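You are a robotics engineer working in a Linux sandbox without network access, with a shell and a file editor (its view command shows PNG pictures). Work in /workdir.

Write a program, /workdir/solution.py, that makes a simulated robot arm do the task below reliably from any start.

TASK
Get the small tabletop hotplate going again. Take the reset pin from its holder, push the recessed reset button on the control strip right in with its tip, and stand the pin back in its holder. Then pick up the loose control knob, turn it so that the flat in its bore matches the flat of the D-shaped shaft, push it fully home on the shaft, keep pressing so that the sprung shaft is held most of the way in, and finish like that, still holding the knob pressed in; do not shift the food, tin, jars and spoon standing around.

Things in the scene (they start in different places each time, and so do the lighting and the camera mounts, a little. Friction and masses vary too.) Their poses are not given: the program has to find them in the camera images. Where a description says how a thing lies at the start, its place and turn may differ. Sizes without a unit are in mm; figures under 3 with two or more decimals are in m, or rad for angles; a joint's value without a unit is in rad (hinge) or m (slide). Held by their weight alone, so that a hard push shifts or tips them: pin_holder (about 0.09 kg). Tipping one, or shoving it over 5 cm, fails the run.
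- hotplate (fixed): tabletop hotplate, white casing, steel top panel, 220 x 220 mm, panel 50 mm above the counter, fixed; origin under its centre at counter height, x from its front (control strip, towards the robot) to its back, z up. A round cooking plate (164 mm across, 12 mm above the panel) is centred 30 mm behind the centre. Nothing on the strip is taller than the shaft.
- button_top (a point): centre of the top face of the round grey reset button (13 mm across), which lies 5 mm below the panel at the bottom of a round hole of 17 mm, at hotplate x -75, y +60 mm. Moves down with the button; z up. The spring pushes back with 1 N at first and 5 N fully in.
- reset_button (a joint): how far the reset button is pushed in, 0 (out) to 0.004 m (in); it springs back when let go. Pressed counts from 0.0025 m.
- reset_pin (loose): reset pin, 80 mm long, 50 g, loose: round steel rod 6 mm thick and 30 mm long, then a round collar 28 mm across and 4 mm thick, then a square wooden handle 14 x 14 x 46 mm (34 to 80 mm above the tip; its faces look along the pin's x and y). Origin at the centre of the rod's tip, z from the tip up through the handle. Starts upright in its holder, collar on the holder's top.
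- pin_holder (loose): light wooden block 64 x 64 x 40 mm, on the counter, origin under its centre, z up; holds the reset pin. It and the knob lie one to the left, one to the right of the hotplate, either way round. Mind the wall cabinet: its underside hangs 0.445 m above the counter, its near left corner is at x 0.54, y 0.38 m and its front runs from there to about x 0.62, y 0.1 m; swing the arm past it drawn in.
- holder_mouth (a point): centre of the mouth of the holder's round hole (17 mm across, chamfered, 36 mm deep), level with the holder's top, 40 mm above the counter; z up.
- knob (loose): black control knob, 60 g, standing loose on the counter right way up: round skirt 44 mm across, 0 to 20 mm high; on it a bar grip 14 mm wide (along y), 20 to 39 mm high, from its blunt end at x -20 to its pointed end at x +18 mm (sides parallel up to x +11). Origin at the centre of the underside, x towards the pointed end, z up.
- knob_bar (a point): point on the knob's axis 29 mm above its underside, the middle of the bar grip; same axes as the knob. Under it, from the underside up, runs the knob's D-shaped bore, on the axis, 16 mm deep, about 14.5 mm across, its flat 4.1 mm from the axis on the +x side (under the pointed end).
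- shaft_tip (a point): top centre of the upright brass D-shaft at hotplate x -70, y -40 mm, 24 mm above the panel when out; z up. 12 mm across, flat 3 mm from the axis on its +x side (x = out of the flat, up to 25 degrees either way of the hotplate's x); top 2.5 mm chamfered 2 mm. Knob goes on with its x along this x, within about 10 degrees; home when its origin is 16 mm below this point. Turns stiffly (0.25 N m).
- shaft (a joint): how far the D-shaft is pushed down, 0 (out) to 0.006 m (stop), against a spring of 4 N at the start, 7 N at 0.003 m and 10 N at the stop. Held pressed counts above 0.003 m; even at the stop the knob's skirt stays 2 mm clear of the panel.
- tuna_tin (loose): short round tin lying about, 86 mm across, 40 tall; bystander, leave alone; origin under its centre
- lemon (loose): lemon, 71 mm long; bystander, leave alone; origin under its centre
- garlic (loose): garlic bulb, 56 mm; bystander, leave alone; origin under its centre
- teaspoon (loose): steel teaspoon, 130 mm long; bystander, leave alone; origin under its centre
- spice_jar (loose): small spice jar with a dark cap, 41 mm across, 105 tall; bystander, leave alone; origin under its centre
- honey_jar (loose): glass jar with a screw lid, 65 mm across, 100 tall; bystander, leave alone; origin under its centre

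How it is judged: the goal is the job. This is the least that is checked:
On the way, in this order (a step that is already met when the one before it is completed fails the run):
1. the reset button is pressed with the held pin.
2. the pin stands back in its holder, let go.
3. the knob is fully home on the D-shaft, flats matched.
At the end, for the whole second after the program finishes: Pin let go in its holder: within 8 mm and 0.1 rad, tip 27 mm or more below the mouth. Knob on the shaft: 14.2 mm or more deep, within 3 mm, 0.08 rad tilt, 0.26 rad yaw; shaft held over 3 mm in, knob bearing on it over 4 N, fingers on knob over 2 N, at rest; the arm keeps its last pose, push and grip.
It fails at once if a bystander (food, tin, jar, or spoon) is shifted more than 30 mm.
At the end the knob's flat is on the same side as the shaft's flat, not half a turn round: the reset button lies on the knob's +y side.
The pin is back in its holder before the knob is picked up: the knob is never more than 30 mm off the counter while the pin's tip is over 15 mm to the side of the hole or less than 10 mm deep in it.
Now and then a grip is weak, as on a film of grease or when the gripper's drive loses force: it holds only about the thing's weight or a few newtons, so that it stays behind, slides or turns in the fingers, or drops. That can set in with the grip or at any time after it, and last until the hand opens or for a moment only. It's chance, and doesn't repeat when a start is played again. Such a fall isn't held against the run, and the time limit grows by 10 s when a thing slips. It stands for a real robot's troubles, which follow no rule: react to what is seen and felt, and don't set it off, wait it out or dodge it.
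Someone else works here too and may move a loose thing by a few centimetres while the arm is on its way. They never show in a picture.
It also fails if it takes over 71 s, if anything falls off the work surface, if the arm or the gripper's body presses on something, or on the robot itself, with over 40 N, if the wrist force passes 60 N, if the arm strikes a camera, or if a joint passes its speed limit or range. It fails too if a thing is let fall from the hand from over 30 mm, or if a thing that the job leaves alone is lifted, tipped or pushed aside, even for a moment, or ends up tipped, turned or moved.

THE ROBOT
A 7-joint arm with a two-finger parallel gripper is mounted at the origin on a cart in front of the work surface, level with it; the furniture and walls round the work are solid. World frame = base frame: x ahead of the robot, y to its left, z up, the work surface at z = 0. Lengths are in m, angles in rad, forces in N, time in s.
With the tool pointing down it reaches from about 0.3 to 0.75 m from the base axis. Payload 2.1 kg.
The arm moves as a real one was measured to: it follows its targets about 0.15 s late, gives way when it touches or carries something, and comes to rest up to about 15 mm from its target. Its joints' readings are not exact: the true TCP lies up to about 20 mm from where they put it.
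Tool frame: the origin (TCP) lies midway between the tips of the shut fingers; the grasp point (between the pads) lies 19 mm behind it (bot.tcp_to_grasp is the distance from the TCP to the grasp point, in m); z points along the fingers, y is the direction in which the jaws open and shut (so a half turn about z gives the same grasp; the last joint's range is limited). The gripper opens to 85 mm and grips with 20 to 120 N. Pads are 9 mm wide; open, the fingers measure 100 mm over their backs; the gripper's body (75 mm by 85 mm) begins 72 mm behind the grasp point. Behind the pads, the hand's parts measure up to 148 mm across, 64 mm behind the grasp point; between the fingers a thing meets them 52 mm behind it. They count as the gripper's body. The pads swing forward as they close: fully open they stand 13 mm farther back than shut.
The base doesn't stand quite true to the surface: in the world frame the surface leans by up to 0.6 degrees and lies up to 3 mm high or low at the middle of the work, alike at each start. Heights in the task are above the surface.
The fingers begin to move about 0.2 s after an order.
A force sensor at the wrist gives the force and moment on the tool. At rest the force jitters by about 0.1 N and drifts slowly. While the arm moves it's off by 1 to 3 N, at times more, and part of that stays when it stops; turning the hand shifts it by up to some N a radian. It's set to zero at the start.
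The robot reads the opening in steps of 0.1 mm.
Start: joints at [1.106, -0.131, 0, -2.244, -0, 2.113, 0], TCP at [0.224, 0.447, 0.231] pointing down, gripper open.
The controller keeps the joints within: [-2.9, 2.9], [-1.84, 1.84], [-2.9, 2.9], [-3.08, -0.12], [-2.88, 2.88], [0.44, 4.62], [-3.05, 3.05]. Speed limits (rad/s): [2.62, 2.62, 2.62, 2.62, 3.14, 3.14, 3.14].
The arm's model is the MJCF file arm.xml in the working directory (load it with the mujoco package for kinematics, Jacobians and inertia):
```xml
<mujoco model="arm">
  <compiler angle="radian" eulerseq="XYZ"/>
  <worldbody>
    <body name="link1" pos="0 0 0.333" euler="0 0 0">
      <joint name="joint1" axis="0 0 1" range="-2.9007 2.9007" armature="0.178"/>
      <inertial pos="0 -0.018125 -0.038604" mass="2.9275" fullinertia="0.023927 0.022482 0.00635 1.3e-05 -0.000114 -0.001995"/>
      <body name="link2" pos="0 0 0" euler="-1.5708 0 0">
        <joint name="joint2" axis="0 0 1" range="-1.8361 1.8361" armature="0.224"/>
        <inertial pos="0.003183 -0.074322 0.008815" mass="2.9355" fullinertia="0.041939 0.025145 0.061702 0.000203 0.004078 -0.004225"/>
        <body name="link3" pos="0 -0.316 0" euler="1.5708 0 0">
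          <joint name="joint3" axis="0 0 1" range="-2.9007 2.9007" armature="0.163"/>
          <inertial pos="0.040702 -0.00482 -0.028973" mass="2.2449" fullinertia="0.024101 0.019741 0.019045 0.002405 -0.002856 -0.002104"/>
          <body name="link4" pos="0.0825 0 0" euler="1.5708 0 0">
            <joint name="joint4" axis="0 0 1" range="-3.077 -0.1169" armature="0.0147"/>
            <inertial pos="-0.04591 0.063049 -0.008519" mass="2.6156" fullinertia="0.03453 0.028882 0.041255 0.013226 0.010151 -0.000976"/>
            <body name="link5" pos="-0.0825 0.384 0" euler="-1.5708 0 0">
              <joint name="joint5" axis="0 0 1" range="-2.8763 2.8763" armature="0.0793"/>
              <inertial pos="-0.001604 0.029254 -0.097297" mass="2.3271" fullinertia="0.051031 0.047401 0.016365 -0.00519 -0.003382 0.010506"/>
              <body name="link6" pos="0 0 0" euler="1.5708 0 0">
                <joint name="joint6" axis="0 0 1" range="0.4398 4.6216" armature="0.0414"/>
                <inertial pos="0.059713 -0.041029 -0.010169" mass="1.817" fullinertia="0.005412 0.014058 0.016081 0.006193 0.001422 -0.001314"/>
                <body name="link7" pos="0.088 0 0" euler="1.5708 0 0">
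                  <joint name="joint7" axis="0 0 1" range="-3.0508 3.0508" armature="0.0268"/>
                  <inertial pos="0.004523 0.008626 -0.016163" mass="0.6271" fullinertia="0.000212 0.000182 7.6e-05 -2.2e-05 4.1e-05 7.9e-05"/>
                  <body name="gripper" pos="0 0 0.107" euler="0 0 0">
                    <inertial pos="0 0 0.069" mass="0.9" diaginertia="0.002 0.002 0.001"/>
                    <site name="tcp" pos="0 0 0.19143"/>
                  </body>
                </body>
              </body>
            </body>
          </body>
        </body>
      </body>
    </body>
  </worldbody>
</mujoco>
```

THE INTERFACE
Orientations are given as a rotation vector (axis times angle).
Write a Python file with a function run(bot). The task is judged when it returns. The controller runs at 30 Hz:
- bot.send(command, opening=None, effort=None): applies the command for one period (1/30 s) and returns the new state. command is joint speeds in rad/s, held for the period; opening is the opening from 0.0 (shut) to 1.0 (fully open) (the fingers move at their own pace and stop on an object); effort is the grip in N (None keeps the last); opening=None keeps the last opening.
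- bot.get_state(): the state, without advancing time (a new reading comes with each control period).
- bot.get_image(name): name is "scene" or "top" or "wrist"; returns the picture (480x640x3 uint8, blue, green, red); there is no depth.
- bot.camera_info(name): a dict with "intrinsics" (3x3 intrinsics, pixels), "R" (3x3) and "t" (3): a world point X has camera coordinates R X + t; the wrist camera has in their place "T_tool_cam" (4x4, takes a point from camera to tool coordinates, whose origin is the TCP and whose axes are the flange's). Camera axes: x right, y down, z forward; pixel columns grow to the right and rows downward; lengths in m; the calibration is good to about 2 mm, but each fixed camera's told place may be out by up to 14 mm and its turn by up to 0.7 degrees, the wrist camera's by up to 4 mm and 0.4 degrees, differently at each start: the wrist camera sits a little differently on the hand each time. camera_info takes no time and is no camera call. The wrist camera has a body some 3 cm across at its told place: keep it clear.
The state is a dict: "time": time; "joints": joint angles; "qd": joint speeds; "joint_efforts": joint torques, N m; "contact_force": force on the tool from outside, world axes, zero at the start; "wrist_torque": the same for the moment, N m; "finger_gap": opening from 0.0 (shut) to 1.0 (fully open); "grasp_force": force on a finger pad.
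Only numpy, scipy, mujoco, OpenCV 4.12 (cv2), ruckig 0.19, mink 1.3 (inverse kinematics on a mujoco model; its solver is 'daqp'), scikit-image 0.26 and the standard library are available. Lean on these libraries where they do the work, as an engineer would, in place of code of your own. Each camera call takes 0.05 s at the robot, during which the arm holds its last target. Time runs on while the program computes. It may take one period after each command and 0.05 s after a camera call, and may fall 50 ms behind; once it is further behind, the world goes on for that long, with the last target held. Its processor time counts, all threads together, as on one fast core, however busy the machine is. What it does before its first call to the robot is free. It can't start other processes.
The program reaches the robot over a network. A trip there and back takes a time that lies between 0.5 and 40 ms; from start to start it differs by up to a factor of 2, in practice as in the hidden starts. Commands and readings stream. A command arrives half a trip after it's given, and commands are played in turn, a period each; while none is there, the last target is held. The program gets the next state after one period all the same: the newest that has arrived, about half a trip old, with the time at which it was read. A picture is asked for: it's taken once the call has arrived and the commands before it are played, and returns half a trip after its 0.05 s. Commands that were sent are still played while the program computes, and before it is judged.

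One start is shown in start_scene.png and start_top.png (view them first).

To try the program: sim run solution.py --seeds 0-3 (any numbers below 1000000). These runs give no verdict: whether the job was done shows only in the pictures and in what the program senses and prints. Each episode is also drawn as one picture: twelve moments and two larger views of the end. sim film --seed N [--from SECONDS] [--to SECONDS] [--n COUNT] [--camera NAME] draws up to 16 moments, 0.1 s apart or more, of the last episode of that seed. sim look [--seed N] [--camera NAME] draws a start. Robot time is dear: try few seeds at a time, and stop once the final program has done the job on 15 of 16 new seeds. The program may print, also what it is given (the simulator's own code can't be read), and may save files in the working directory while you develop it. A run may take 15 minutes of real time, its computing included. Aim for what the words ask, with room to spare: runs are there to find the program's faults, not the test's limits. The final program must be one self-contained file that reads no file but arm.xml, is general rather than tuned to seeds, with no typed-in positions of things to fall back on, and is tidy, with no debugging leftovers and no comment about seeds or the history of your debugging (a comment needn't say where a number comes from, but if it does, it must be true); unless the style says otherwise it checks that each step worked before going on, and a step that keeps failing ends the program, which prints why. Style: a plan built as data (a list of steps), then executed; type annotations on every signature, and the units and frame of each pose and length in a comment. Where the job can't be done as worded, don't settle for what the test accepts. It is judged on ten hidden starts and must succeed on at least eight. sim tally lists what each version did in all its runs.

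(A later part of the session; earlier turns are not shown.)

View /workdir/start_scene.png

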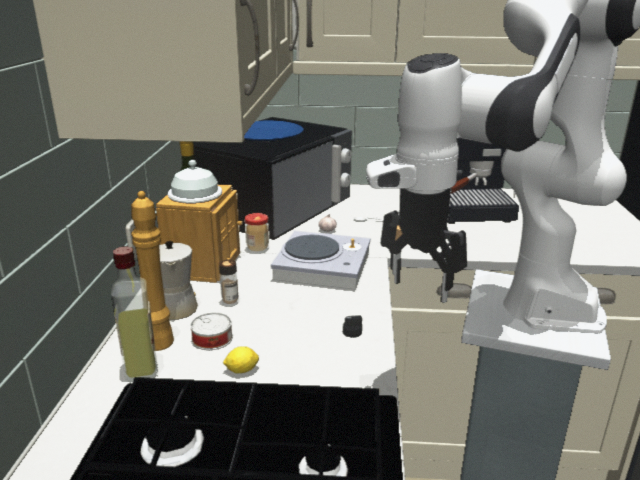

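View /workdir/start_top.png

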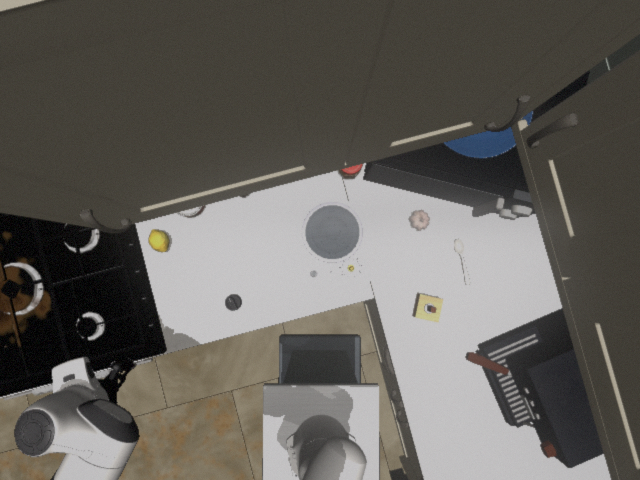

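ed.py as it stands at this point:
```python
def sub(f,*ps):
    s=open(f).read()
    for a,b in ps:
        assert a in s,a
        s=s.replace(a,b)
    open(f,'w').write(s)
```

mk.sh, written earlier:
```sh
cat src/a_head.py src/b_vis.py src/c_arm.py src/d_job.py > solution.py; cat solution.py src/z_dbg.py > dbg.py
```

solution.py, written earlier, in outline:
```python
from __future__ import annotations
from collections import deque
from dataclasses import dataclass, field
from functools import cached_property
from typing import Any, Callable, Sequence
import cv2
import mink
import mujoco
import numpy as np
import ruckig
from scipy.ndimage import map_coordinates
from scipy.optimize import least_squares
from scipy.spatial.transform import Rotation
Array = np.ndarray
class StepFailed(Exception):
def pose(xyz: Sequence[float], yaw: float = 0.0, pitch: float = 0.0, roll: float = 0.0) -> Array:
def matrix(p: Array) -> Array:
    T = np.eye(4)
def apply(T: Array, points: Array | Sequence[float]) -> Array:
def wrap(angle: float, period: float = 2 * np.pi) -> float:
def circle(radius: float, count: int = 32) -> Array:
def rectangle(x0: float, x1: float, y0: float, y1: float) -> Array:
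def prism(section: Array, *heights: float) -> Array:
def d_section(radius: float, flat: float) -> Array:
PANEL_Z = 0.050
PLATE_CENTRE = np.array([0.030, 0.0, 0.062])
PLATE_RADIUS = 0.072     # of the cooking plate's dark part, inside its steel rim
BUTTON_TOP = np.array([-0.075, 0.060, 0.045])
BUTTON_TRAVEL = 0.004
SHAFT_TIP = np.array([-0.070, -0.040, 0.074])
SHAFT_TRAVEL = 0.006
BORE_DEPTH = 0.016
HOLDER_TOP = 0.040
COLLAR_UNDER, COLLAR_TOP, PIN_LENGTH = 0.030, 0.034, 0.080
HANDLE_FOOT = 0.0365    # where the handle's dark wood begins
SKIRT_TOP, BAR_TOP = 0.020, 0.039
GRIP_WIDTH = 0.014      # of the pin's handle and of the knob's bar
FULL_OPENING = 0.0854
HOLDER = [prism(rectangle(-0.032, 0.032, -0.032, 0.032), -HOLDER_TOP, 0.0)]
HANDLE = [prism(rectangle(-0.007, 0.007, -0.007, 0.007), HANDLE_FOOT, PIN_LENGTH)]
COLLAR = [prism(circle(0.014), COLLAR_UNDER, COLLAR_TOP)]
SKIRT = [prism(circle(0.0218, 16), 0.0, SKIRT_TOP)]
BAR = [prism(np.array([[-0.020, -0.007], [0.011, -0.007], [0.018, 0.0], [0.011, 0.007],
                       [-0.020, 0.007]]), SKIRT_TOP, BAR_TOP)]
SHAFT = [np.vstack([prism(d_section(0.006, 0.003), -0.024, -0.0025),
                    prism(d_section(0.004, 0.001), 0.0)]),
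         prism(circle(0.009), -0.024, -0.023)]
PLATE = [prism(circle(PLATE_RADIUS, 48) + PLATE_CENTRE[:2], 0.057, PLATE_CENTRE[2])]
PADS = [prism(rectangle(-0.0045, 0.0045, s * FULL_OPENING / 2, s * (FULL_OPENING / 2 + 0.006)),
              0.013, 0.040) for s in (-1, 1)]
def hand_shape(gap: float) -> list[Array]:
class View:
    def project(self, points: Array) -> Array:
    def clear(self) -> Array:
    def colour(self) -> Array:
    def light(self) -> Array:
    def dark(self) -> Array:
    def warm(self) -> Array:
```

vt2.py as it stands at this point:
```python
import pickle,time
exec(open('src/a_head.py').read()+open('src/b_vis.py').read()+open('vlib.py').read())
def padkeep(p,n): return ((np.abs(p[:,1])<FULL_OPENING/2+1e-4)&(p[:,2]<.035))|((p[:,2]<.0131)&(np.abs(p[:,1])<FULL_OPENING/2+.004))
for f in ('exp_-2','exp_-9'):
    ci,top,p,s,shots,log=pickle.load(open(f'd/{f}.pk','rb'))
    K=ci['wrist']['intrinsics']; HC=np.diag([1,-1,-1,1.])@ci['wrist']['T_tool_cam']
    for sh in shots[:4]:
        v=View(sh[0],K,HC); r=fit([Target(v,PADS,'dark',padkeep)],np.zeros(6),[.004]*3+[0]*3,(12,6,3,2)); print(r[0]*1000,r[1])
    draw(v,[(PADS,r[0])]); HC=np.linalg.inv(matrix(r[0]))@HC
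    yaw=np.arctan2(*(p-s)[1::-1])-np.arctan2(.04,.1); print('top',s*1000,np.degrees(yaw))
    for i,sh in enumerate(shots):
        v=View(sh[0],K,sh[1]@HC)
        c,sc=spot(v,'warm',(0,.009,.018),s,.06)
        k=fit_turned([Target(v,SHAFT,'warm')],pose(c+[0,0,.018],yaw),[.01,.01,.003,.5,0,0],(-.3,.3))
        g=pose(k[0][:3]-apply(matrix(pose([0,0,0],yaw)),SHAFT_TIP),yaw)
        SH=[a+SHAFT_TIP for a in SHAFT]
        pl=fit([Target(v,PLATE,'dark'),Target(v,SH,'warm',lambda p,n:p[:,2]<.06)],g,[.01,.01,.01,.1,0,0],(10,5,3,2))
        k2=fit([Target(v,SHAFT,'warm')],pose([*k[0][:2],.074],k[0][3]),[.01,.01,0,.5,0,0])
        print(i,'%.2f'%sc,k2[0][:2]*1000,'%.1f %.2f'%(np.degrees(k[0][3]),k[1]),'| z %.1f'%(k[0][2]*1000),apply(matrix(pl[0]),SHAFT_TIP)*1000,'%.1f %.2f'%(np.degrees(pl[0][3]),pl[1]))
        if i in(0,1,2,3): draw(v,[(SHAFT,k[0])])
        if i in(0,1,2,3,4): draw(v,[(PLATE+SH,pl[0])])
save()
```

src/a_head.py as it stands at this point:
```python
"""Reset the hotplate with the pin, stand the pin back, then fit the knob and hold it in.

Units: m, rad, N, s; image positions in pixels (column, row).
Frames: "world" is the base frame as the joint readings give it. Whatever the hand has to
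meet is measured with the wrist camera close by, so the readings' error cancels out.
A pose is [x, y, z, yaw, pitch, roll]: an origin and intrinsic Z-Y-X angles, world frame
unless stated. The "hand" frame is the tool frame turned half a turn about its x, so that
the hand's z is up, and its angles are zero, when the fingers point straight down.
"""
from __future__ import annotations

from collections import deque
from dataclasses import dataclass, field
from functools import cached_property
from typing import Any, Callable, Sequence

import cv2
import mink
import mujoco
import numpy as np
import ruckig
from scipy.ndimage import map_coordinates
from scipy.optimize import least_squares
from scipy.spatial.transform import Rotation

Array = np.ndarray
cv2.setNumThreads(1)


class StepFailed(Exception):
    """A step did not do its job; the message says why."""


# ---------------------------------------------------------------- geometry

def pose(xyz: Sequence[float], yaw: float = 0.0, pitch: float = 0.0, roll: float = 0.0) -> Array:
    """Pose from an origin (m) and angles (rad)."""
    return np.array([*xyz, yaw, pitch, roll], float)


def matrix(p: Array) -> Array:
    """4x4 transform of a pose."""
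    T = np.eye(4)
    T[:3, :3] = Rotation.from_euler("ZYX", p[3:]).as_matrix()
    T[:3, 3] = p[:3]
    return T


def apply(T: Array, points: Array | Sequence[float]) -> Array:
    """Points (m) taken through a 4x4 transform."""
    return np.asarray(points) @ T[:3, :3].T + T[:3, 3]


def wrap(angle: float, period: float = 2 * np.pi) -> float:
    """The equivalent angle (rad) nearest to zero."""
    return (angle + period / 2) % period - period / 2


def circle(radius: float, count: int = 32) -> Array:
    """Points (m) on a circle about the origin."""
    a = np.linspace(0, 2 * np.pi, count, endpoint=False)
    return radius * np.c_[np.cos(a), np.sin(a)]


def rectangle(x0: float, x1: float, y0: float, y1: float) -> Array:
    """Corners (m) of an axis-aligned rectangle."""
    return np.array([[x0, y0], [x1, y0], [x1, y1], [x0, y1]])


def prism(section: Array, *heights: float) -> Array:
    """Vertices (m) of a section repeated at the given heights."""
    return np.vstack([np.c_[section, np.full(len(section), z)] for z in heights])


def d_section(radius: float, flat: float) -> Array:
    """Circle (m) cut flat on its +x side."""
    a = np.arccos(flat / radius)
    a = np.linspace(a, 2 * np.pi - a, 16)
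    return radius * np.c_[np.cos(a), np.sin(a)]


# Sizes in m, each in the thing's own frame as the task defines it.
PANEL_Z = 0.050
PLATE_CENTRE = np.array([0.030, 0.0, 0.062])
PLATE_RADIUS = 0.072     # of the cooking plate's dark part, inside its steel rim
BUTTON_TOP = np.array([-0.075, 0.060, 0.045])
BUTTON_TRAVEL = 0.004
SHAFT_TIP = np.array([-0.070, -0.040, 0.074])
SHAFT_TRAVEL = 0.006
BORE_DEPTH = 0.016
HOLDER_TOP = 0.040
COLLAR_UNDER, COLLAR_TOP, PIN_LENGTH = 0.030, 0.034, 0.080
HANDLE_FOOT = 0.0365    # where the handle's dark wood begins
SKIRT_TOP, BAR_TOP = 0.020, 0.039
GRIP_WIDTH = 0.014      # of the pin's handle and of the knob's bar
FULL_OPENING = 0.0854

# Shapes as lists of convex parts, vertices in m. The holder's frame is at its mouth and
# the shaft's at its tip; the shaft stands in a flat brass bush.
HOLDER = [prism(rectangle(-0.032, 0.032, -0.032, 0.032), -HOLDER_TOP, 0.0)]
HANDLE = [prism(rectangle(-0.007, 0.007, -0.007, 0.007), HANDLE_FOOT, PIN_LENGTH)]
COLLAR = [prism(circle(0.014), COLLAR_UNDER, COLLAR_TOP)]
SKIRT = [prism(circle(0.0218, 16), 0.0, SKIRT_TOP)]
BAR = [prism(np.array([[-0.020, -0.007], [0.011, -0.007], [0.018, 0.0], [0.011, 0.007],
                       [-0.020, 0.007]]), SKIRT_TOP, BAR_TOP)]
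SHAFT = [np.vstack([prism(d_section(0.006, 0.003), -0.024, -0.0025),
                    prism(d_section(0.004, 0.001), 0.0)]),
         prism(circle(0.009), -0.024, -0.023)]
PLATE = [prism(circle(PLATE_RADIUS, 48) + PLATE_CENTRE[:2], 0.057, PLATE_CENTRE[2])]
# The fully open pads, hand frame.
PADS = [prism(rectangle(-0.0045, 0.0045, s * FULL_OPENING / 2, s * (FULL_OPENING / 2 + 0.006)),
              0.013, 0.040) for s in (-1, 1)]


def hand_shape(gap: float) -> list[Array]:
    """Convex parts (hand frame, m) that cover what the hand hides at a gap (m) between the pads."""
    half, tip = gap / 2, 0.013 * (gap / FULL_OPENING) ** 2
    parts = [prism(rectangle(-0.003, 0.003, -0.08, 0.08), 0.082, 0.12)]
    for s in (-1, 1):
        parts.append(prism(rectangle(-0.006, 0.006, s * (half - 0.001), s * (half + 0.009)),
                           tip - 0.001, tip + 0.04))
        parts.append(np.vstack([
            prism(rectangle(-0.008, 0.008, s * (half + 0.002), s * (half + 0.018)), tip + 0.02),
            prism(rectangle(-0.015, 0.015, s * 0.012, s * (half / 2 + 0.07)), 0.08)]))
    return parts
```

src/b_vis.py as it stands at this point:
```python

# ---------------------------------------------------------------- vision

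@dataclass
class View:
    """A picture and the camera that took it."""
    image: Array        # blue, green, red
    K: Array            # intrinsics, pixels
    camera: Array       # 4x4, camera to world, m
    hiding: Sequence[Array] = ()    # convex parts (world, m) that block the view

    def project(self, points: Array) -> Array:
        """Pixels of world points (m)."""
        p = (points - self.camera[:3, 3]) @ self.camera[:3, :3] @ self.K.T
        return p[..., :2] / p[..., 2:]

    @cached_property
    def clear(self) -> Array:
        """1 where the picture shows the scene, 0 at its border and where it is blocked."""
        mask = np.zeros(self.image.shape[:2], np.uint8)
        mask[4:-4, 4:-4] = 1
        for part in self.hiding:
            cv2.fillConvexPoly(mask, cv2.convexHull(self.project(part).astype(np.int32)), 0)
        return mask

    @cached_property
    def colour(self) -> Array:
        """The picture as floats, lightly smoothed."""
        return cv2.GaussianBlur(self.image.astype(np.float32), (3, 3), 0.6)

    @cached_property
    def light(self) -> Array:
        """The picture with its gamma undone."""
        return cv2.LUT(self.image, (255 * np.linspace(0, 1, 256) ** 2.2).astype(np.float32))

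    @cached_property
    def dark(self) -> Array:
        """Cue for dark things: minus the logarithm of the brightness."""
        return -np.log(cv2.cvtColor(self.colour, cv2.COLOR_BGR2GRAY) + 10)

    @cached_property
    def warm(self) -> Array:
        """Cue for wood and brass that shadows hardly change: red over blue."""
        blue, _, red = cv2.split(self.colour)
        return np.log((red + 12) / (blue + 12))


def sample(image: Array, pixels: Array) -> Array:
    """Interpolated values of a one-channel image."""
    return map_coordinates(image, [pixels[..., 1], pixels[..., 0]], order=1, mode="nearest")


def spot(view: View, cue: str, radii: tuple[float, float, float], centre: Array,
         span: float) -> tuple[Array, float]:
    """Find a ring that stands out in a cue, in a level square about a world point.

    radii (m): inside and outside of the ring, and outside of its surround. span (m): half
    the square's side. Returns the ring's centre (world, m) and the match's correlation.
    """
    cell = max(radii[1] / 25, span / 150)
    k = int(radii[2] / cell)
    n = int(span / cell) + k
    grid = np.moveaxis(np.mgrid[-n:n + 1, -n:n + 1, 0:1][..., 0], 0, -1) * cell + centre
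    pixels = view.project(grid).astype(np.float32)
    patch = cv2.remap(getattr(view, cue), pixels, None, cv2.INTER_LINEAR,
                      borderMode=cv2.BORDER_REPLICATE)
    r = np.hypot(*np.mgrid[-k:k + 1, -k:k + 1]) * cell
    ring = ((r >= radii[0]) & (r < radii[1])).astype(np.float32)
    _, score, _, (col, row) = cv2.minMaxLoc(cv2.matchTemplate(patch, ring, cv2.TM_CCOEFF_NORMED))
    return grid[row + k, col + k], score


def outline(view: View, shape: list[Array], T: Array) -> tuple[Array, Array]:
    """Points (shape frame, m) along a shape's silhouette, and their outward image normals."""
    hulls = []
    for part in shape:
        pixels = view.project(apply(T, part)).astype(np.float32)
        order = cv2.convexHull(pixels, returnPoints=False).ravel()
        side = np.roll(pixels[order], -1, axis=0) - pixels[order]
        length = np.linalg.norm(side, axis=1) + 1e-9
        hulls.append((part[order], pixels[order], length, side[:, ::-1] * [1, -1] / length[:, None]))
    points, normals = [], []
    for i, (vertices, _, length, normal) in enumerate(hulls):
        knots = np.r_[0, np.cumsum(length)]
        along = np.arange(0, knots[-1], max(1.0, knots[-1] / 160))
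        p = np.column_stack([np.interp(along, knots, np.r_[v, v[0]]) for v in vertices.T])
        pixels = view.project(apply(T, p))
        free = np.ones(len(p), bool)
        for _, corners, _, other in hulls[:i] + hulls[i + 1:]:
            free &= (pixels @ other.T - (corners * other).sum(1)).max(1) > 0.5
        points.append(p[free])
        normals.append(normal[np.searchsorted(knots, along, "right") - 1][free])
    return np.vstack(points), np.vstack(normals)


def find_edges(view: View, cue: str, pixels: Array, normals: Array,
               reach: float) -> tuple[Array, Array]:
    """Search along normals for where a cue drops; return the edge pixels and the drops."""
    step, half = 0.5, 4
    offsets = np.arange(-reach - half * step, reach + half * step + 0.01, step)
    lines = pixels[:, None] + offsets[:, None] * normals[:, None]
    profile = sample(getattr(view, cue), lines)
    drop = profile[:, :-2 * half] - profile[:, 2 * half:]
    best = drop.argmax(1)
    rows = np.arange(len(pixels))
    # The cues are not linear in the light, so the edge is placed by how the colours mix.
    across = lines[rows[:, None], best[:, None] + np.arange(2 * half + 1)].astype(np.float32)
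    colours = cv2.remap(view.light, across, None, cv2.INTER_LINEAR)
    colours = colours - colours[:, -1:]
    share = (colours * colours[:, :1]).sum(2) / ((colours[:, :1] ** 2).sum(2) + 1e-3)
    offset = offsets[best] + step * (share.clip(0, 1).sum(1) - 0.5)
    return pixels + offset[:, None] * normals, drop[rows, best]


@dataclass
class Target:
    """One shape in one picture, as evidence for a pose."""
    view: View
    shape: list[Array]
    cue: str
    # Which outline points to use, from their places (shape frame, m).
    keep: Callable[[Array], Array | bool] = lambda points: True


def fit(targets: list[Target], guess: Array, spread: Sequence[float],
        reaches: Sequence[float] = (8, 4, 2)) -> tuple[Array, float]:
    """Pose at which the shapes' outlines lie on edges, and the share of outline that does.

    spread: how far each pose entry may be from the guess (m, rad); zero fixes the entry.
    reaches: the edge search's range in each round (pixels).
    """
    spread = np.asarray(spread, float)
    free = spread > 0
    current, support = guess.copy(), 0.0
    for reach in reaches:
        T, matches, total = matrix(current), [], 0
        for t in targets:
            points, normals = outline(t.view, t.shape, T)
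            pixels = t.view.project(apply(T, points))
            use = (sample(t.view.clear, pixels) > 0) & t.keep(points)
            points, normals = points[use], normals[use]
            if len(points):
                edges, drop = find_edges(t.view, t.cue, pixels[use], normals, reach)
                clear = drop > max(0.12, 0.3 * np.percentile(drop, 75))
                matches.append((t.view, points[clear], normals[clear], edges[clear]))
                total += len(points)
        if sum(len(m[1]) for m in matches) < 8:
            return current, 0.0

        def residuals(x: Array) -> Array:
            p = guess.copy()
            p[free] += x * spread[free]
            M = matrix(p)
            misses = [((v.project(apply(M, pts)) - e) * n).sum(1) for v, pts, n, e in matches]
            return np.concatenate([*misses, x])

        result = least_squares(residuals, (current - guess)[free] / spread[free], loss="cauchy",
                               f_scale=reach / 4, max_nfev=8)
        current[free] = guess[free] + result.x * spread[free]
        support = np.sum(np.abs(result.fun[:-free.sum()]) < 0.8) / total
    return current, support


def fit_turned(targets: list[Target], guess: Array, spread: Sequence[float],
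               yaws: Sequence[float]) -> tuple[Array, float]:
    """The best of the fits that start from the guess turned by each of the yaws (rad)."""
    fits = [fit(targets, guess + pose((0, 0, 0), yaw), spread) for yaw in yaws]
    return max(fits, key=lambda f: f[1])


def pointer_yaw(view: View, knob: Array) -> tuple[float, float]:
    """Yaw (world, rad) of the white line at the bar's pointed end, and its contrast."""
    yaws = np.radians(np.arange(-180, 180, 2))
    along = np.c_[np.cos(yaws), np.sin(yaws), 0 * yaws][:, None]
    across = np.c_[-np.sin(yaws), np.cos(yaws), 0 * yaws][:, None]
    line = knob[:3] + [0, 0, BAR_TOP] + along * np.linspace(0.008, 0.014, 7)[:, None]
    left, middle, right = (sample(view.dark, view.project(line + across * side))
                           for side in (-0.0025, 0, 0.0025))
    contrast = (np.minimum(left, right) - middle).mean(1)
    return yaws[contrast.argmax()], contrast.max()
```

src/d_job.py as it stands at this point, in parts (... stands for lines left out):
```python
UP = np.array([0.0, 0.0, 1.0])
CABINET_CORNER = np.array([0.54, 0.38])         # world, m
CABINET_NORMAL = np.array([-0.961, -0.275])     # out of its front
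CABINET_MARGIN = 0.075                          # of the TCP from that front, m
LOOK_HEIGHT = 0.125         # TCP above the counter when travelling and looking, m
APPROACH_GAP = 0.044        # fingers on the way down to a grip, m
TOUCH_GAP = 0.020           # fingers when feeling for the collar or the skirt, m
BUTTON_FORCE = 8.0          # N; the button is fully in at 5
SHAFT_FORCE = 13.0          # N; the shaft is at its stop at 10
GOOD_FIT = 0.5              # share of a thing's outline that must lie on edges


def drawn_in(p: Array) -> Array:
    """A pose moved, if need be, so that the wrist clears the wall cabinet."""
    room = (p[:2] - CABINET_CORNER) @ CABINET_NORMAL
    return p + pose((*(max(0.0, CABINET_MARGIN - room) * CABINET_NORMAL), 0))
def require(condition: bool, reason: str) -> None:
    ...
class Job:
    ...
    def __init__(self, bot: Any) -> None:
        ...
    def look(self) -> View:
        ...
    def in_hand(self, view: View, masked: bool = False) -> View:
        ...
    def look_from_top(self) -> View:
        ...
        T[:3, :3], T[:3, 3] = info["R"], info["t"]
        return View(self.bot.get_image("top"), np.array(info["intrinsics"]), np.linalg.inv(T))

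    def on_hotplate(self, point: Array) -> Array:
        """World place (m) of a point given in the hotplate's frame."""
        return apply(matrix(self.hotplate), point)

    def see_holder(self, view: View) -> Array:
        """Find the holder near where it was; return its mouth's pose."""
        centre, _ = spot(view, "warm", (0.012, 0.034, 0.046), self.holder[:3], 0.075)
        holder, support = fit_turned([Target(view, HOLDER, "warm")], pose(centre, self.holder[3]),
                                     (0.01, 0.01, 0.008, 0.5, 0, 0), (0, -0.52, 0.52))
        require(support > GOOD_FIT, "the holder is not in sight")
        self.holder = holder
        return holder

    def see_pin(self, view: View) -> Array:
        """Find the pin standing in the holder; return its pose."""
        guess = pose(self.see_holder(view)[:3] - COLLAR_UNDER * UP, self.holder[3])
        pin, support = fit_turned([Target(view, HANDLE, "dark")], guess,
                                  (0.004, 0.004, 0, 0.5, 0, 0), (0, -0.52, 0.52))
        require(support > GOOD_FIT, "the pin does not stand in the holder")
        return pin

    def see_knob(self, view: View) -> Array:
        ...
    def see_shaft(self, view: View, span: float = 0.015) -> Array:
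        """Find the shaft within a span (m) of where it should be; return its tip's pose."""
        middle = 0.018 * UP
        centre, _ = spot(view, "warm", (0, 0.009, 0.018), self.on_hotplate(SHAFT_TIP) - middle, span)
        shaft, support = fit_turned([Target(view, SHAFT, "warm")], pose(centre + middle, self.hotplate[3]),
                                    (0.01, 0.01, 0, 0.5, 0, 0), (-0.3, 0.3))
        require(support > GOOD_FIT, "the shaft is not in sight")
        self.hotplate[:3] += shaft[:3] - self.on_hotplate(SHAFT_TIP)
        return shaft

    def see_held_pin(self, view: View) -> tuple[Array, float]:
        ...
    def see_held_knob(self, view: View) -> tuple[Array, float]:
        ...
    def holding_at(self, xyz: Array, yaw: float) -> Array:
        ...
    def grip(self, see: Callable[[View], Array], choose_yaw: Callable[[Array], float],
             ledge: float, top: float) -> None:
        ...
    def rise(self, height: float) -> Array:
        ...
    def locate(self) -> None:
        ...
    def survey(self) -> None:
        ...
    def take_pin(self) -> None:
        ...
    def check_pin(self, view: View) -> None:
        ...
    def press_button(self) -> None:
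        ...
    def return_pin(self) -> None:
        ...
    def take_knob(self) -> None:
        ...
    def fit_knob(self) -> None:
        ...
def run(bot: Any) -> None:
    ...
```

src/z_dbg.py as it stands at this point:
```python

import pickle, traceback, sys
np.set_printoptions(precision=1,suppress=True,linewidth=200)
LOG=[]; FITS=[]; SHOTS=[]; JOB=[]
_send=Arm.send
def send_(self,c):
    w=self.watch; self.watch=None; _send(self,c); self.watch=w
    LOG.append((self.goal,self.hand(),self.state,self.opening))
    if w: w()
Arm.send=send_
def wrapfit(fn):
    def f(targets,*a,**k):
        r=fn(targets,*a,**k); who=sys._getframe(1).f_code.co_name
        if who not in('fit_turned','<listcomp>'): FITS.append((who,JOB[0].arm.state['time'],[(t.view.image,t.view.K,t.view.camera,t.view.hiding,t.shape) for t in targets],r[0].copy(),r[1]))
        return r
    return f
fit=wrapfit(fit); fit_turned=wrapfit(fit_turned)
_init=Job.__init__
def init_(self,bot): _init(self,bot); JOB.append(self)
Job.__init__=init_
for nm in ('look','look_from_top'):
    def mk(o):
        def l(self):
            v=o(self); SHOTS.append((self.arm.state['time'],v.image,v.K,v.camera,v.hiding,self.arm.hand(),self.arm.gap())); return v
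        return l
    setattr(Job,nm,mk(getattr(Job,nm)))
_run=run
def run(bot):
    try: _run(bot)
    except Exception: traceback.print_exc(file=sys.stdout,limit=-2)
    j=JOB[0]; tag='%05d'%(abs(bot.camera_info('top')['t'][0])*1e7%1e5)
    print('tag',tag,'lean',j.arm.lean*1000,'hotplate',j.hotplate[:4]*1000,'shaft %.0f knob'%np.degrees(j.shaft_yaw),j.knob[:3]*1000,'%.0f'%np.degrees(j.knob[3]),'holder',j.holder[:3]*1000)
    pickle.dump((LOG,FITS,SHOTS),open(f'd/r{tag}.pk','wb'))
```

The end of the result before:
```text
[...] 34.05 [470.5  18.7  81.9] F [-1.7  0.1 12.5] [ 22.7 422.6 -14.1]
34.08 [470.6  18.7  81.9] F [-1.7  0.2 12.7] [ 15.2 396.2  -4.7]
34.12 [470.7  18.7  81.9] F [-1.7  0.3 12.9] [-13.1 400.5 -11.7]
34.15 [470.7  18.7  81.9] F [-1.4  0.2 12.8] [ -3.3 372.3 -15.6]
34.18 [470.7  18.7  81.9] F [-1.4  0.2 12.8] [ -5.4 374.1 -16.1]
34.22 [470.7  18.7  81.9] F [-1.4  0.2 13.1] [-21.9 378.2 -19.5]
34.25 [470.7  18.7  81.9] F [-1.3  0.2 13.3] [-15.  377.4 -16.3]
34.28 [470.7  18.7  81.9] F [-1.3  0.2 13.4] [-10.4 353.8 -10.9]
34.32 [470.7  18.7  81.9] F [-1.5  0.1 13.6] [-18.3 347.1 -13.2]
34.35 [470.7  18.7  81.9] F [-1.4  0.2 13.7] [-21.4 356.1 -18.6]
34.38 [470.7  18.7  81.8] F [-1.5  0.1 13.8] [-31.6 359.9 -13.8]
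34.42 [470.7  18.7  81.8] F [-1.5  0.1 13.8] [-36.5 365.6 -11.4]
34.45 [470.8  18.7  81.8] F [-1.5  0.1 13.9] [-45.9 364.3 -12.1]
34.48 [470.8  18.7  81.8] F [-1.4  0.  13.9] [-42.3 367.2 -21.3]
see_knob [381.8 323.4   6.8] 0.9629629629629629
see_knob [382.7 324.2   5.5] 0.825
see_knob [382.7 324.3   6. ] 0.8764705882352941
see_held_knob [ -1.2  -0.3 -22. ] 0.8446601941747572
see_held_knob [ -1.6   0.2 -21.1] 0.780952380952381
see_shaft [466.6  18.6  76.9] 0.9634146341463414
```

```bash
cd /workdir; cat solution.py > p3.py; cat >> p3.py <<'E'

def run(bot):
    np.set_printoptions(precision=1,suppress=True,linewidth=200)
    j=Job(bot); j.locate(); j.survey(); a=j.arm; tip=j.on_hotplate(SHAFT_TIP); print(tip*1000); a.fingers(0)
    for name,off,z,F in (('shaft',(0,0),.006,14),('dial',(-.019,0),-.012,4),('panel',(-.02,.045),-.012,4),('plate side',(.018,0),-.008,4)):
        p=tip+[*off,0]; a.move(pose(p+.008*UP)); a.move(pose(p+z*UP),settle=.001); zero=a.force(); L=[]
        a.watch=lambda: L.append(((a.hand()[2,3]-tip[2])*1000,a.state['contact_force'][2]-zero[2]))
        a.push(F,tip[2]-.035,zero,speed=.012); a.hold(.2); a.watch=None
        L=np.array(L); print(name,L[-1]); 
        if F>5: print(L[L[:,1]>1].T)
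        a.relax(); a.move(pose(p+.008*UP),settle=None)
E
sim run p3.py --seeds 1
```

```text
seed 1: ran (21.85 s)
  peaks (forces smoothed over 0.04 s; joint_speed as a share of its limit): {'wrist_N': 14.14, 'joint_speed': 0.42}
  printed:
    [515.3  12.3  79.6]
    shaft [-2.  14.3]
    [[ 2.1  2.1  2.1  2.1  2.1  2.   2.   2.   1.9  1.8  1.6  1.4  1.3  1.   0.8  0.6  0.3  0.1 -0.2 -0.4 -0.6 -0.8 -1.  -1.2 -1.4 -1.6 -1.8 -1.9 -1.9 -1.9 -1.9 -1.9 -1.9 -1.9 -1.9 -1.9 -1.9 -1.9 -1.9
      -1.9 -1.9 -1.9 -1.9 -1.9 -1.9 -1.9 -1.9 -2.  -2.  -2.  -2.  -2.  -2.  -2.  -2.  -2. ]
     [ 3.1  3.9  3.7  4.   3.9  4.1  3.8  4.3  4.2  4.3  4.3  4.5  4.5  4.8  5.4  5.6  5.9  6.2  6.2  6.5  6.8  6.8  7.1  7.   7.4  7.5  7.8 11.  12.  12.  11.2 10.8 11.3 11.9 11.9 12.1 12.2 12.4 12.6
      13.  13.2 13.2 13.5 13.5 13.8 13.9 14.  14.1 14.1 14.1 14.2 14.1 14.2 14.3 14.3 14.3]]
    dial [-21.7   5.6]
    panel [-21.7   3.8]
    plate side [-21.6   3.5]
seed 1 drawn, picture: /workdir/pics/film_13_1.png
1 run
```

```bash
cd /workdir; python - <<'E'
a=open('src/a_head.py').read(); i=a.index("    parts = [prism(rectangle(-0.003")
a=a[:i]+'''    parts = [prism(rectangle(-0.002, 0.002, -0.08, 0.08), 0.083, 0.12)]
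    for s in (-1, 1):
        parts.append(prism(rectangle(-0.0055, 0.0055, s * (half - 0.001), s * (half + 0.008)),
                           tip - 0.001, tip + 0.04))
        parts.append(np.vstack([
            prism(rectangle(-0.006, 0.006, s * (half + 0.002), s * (half + 0.015)), tip + 0.02),
            prism(rectangle(-0.006, 0.006, s * (half - 0.006), s * (half + 0.035)), tip + 0.045),
            prism(rectangle(-0.002, 0.002, s * 0.008, s * 0.075), 0.085)]))
    return parts

'''
open('src/a_head.py','w').write(a)
E
sh mk.sh; cat > vt8.py <<'E'
import pickle,sys
from solution import *
LOG,FITS,SHOTS=pickle.load(open(f'd/r15387.pk','rb')); T=[]
for i in (2,5,7,-1):
    t,im,K,cam,hid,H,gap=SHOTS[i]; v=View(im,K,cam,[apply(H,p) for p in hand_shape(gap)]); a=(255*(im/255)**.6).astype(np.uint8)
    cs,_=cv2.findContours(v.clear,cv2.RETR_LIST,cv2.CHAIN_APPROX_NONE); cv2.drawContours(a,cs,-1,(0,255,0),1); T.append(a)
cv2.imwrite('m.png',np.vstack([np.hstack(T[:2]),np.hstack(T[2:])]))
E
python vt8.py
```

View /workdir/m.png

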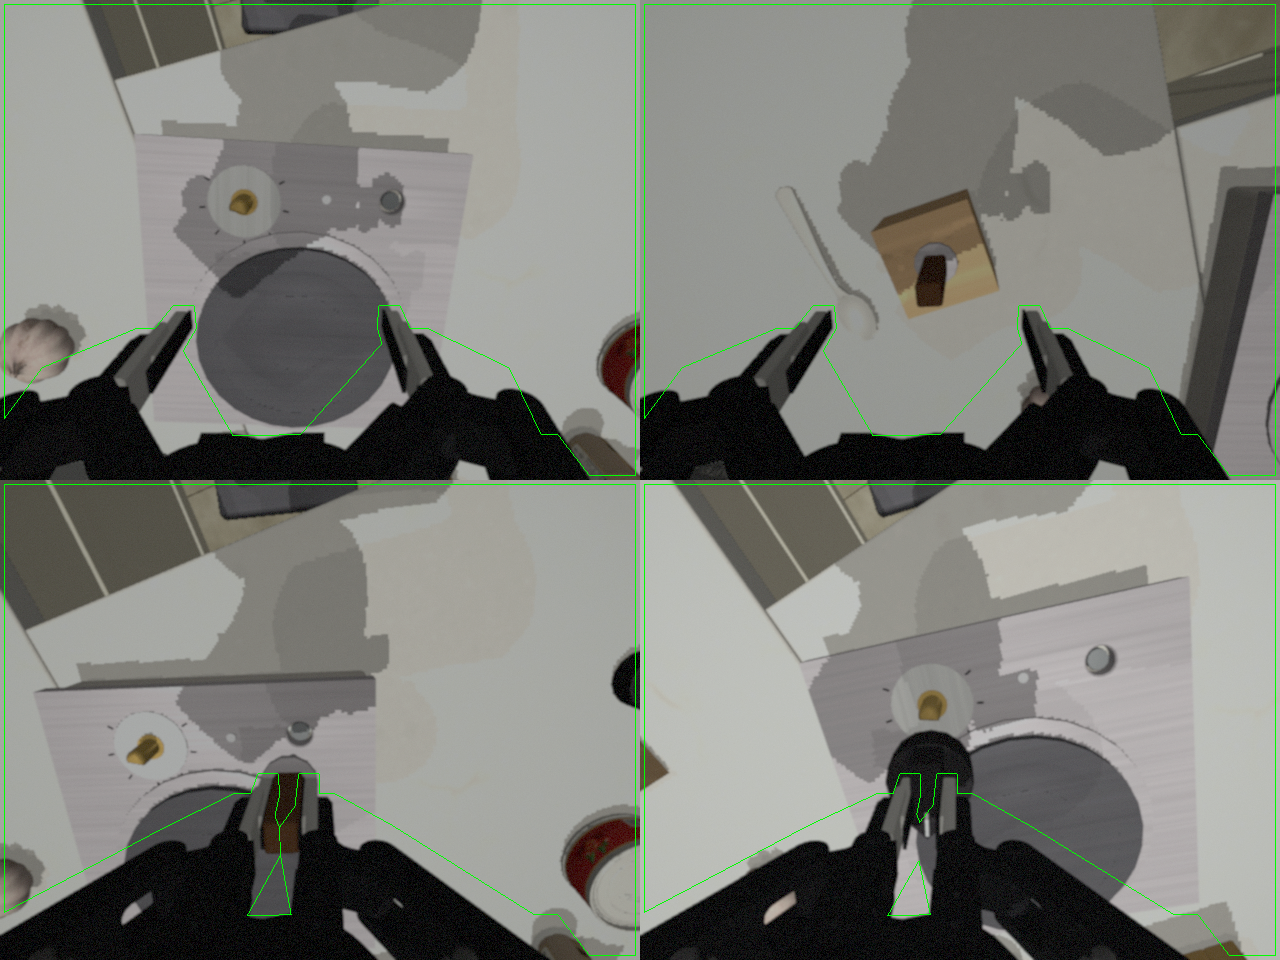

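```bash
cd /workdir; python - <<'E'
from ed import sub
sub('src/a_head.py',('''        parts.append(np.vstack([
            prism(rectangle(-0.006, 0.006, s * (half + 0.002), s * (half + 0.015)), tip + 0.02),
            prism(rectangle(-0.006, 0.006, s * (half - 0.006), s * (half + 0.035)), tip + 0.045),
            prism(rectangle(-0.002, 0.002, s * 0.008, s * 0.075), 0.085)]))
''','''        parts.append(np.vstack([
            prism(rectangle(-0.006, 0.006, s * (half + 0.002), s * (half + 0.015)), tip + 0.02),
            prism(rectangle(-0.006, 0.006, s * (half + 0.002), s * (half + 0.035)), tip + 0.045)]))
        parts.append(np.vstack([
            prism(rectangle(-0.002, 0.002, s * (half - 0.002), s * (half + 0.035)), tip + 0.048),
            prism(rectangle(-0.002, 0.002, s * 0.018, s * 0.075), 0.085)]))
'''))
b=open('src/b_vis.py').read(); i=b.index('def fit_turned'); j=b.index('def pointer_yaw')
b=b[:i]+'''def search(target: Target, guess: Array, yaws: Array, reach: int = 12) -> Array:
    """Start for a fit: the guess turned by one of the yaws (rad) and shifted level by up to
    `reach` pixels, so that the outline crosses the most falling cue."""
    view = target.view
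    smooth = cv2.GaussianBlur(getattr(view, target.cue), (0, 0), 1.0)
    slope = np.dstack([cv2.Sobel(smooth, -1, *d, scale=1 / 8) for d in ((1, 0), (0, 1))])
    shifts = np.mgrid[-reach:reach + 1, -reach:reach + 1].reshape(2, -1).T
    best = (-np.inf, 0.0, shifts[0])
    for yaw in yaws:
        _, pixels, normals = target.visible(matrix(guess + pose((0, 0, 0), yaw)))
        if len(pixels):
            at = (pixels[::2, None] + shifts).astype(np.float32)
            fall = -(cv2.remap(slope, at, None, cv2.INTER_LINEAR) * normals[::2, None]).sum(2)
            score = np.tanh(fall / 0.15).mean(0)
            if score.max() > best[0]:
                best = (score.max(), yaw, shifts[score.argmax()])
    middle = apply(matrix(guess), np.vstack(target.shape).mean(0))
    per_metre = (view.project(middle + 0.001 * np.eye(3)[:2]) - view.project(middle)).T / 0.001
    return guess + pose((*np.linalg.solve(per_metre, best[2]), 0), best[1])


'''+b[j:]
open('src/b_vis.py','w').write(b)
sub('src/b_vis.py',('''lambda points: True
''','''lambda points: True

    def visible(self, T: Array) -> tuple[Array, Array, Array]:
        """Usable outline at a 4x4 placement: points (shape frame, m), pixels, image normals."""
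        points, normals = outline(self.view, self.shape, T)
        pixels = self.view.project(apply(T, points))
        use = (sample(self.view.clear, pixels) > 0) & self.keep(points)
        return points[use], pixels[use], normals[use]
'''),('''            points, normals = outline(t.view, t.shape, T)
            pixels = t.view.project(apply(T, points))
            use = (sample(t.view.clear, pixels) > 0) & t.keep(points)
            points, normals = points[use], normals[use]
''','''            points, pixels, normals = t.visible(T)
'''),("pixels[use], normals, reach","pixels, normals, reach"),("= (8, 4, 2))","= (5, 3, 2))"))
sub('src/d_job.py',('''        holder, support = fit_turned([Target(view, HOLDER, "warm")], pose(centre, self.holder[3]),
                                     (0.01, 0.01, 0.008, 0.5, 0, 0), (0, -0.52, 0.52))
''','''        block = Target(view, HOLDER, "warm")
        holder, support = fit([block], search(block, pose(centre), QUARTER_TURN, 16),
                              (0.01, 0.01, 0.008, 0.2, 0, 0))
'''),('''self.see_holder(view)[:3] - COLLAR_UNDER * UP, self.holder[3])
        pin, support = fit_turned([Target(view, HANDLE, "dark")], guess,
                                  (0.004, 0.004, 0, 0.5, 0, 0), (0, -0.52, 0.52))
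''','''self.see_holder(view)[:3] - COLLAR_UNDER * UP)
        handle = Target(view, HANDLE, "dark")
        pin, support = fit([handle], search(handle, guess, QUARTER_TURN), (0.004, 0.004, 0, 0.2, 0, 0), (2, 2))
'''),('''        shaft, support = fit_turned([Target(view, SHAFT, "warm")], pose(centre + middle, self.hotplate[3]),
                                    (0.01, 0.01, 0, 0.5, 0, 0), (-0.3, 0.3))
''','''        brass = Target(view, SHAFT, "warm")
        guess = search(brass, pose(centre + middle, self.hotplate[3]), np.radians(np.arange(-24, 25, 8)), 8)
        shaft, support = fit([brass], guess, (0.01, 0.01, 0, 0.3, 0, 0), (2, 2))
'''),("GOOD_FIT = 0.5 ","QUARTER_TURN = np.radians(np.arange(-45, 45, 6))\nGOOD_FIT = 0.5 "))
sub('src/z_dbg.py',("; fit_turned=wrapfit(fit_turned)",""))
E
sh mk.sh; cat > vt9.py <<'E'
import pickle,sys,time
import solution as S
from solution import *
exec(open('vlib.py').read())
for tag in sys.argv[1:]:
  LOG,FITS,SHOTS=pickle.load(open(f'd/r{tag}.pk','rb')); print(tag)
  sh={s[0]:s for s in SHOTS}
  for who,t,ts,p,s in FITS:
    _,im,K,cam,hid,H,gap=sh[t]; v=View(im,K,cam,[apply(H,q) for q in hand_shape(gap)]); j=Job.__new__(Job)
    try:
      if who=='see_holder':
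        j.holder=p.copy(); j.holder[2]=.047; t0=time.time(); h=j.see_holder(v); r=fit([Target(v,HOLDER,'warm')],h,[.01,.01,.02,.5,.1,.1],(3,2,2)); 
        print('  holder',h[:3]*1000,'%.0f'%np.degrees(h[3]),'%.2f'%r[1],'%.0fms'%((time.time()-t0)*1e3),'radial tilt',bearing(h).inv().apply(np.cross(matrix(r[0])[:3,2],UP))*1000)
      if who=='see_pin':
        j.holder=p+pose([0,0,.03]); r=j.see_pin(v); print('  pin',r[:3]*1000,'%.0f'%np.degrees(r[3]),fit([Target(v,HANDLE,'dark')],r,[.004,.004,0,.2,0,0],(2,))[1]); draw(v,[(HANDLE,r)],tag)
      if who=='survey' and p[4]:
        for R,zb in ((.072,.057),(.0715,.056),(.0715,.055)):
            r=fit([Target(v,[prism(circle(R,48)+PLATE_CENTRE[:2],zb,.062)],'dark'),Target(v,ts[1][4],'warm',lambda p:p[:,2]<.06)],p,[.01,.01,.01,.05,.03,.03],(4,3,2)); print('  plate',R,zb,apply(matrix(r[0]),BUTTON_TOP)*1000,bearing(p).inv().apply(np.cross(matrix(r[0])[:3,2],UP))*1000,'%.2f'%r[1])
    except StepFailed as e: print(who,e)
tiles[:]=[cv2.resize(a,(240,240),interpolation=cv2.INTER_AREA) for a in tiles]; save(6)
E
python vt9.py 13625 57622 57401 11756 69566 15387
```

View /workdir/m.png

```text
13625
  plate 0.072 0.057 [495.  105.5  47. ] [30.1 26.   0. ] 0.96
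  plate 0.0715 0.056 [494.7 105.5  47.1] [33.9 30.7  0. ] 0.90
  plate 0.0715 0.055 [494.8 105.7  48. ] [30.7 25.5  0. ] 0.91
  holder [442.3 230.1  48. ] 1 0.99 64ms radial tilt [-10.6  -5.3   0. ]
  pin [442.5 229.6  18. ] -12 0.8931297709923665
  holder [442.1 230.7  48.4] 1 0.99 59ms radial tilt [-17.1  -3.3   0. ]
  pin [442.3 230.5  18.4] -15 0.8709677419354839
  holder [442.  230.6  49.1] 1 0.86 63ms radial tilt [-15.3  -4.2   0. ]
  holder [442.  230.7  48.4] 1 0.92 53ms radial tilt [-13.8  -4.7   0. ]
  holder [442.1 230.5  48.8] 1 0.97 58ms radial tilt [-19.3  -5.    0. ]
  pin [443.  230.6  18.8] -16 0.8705035971223022
57622
  plate 0.072 0.057 [474.5   2.7  47. ] [21.3 30.5  0. ] 0.92
  plate 0.0715 0.056 [474.2   2.7  46.7] [27.9 35.3  0. ] 0.87
  plate 0.0715 0.055 [474.2   2.9  48.1] [26.7 27.1  0. ] 0.90
  holder [376.8 316.4  48.1] -17 0.99 59ms radial tilt [ -5.3 -11.    0. ]
  pin [377.2 316.6  18.1] -3 0.8939393939393939
  holder [376.6 316.8  47.9] -17 0.97 58ms radial tilt [ -8.2 -13.6   0. ]
  pin [377.  317.1  17.9] -4 0.9025974025974026
  holder [376.9 316.7  47.9] -17 0.87 58ms radial tilt [-10.9  -9.6   0. ]
57401
  plate 0.072 0.057 [439.6  26.8  46.2] [26.1 30.9  0. ] 0.97
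  plate 0.0715 0.056 [439.4  26.7  46.1] [30.4 36.   0. ] 0.91
  plate 0.0715 0.055 [439.4  26.9  47.3] [29.4 29.   0. ] 0.94
  holder [383.3 271.8  48. ] 0 0.99 58ms radial tilt [ -6.8 -21.3   0. ]
  pin [383.9 271.8  17.9] -7 0.8947368421052632
  holder [383.3 272.1  47.9] 0 0.97 59ms radial tilt [-11.7 -22.2   0. ]
  pin [384.  272.4  17.9] -10 0.8974358974358975
  holder [383.4 272.1  48.2] 0 0.88 60ms radial tilt [-11.  -13.9   0. ]
11756
  plate 0.072 0.057 [487.1  45.7  46.4] [27.5 36.   0. ] 0.96
  plate 0.0715 0.056 [486.9  45.7  45.6] [36.5 44.1  0. ] 0.86
  plate 0.0715 0.055 [486.9  45.9  47.2] [33.3 34.2  0. ] 0.88
  holder [424.3 300.7  47.2] -2 0.99 61ms radial tilt [-6.9 34.1  0. ]
  pin [423.2 299.8  17.2] 11 0.5658914728682171
  holder [423.  300.3  46.8] -2 0.99 62ms radial tilt [-8.4 36.7  0. ]
  pin [422.1 299.6  16.7] 11 0.5333333333333333
69566
  plate 0.072 0.057 [473.7 115.7  46. ] [21.3 40.7  0. ] 0.90
  plate 0.0715 0.056 [473.6 115.4  45.5] [19.7 55.7  0. ] 0.83
  plate 0.0715 0.055 [473.6 115.7  47. ] [18.4 43.2  0. ] 0.85
  holder [ 424.8 -276.1   48.9] -13 0.99 60ms radial tilt [ -0.4 -18.2   0. ]
  pin [ 425.6 -276.4   18.9] -17 0.8307692307692308
  holder [ 425.5 -276.    48.6] -13 0.99 62ms radial tilt [ -2.4 -20.1   0. ]
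  pin [ 426.4 -276.2   18.6] -19 0.8410596026490066
  holder [ 425.1 -276.2   48.7] -13 0.94 60ms radial tilt [  1. -20.   0.]
  holder [ 425.9 -276.1   48.3] -13 0.94 55ms radial tilt [  0.3 -20.8   0. ]
  holder [ 425.  -276.1   49. ] -13 0.97 62ms radial tilt [  2.6 -22.8   0. ]
  pin [ 426.6 -276.8   19. ] -20 0.8768115942028986
15387
  plate 0.072 0.057 [479.8  40.9  45.8] [34.7 34.4  0. ] 0.95
  plate 0.0715 0.056 [479.5  40.9  45.2] [44.4 40.2  0. ] 0.81
  plate 0.0715 0.055 [479.5  41.1  46.5] [41.3 33.   0. ] 0.82
  holder [ 462.1 -320.3   48.4] 15 0.89 68ms radial tilt [-23.6 -10.9   0. ]
  pin [ 461.7 -320.9   18.3] -4 0.7196969696969697
  holder [ 461.8 -320.2   49.5] 15 0.98 68ms radial tilt [-26.3 -12.4   0. ]
  pin [ 461.2 -321.1   19.5] -6 0.6582278481012658
  holder [ 461.8 -319.9   50.1] 16 0.90 64ms radial tilt [-25.3  -7.3   0. ]
  holder [ 461.8 -320.1   49.4] 16 0.94 57ms radial tilt [-19.   -9.1   0. ]
  holder [ 461.8 -320.    49.8] 15 0.98 63ms radial tilt [-26.3 -12.5   0. ]
  pin [ 462.  -319.7   19.8] -8 0.7464788732394366
```

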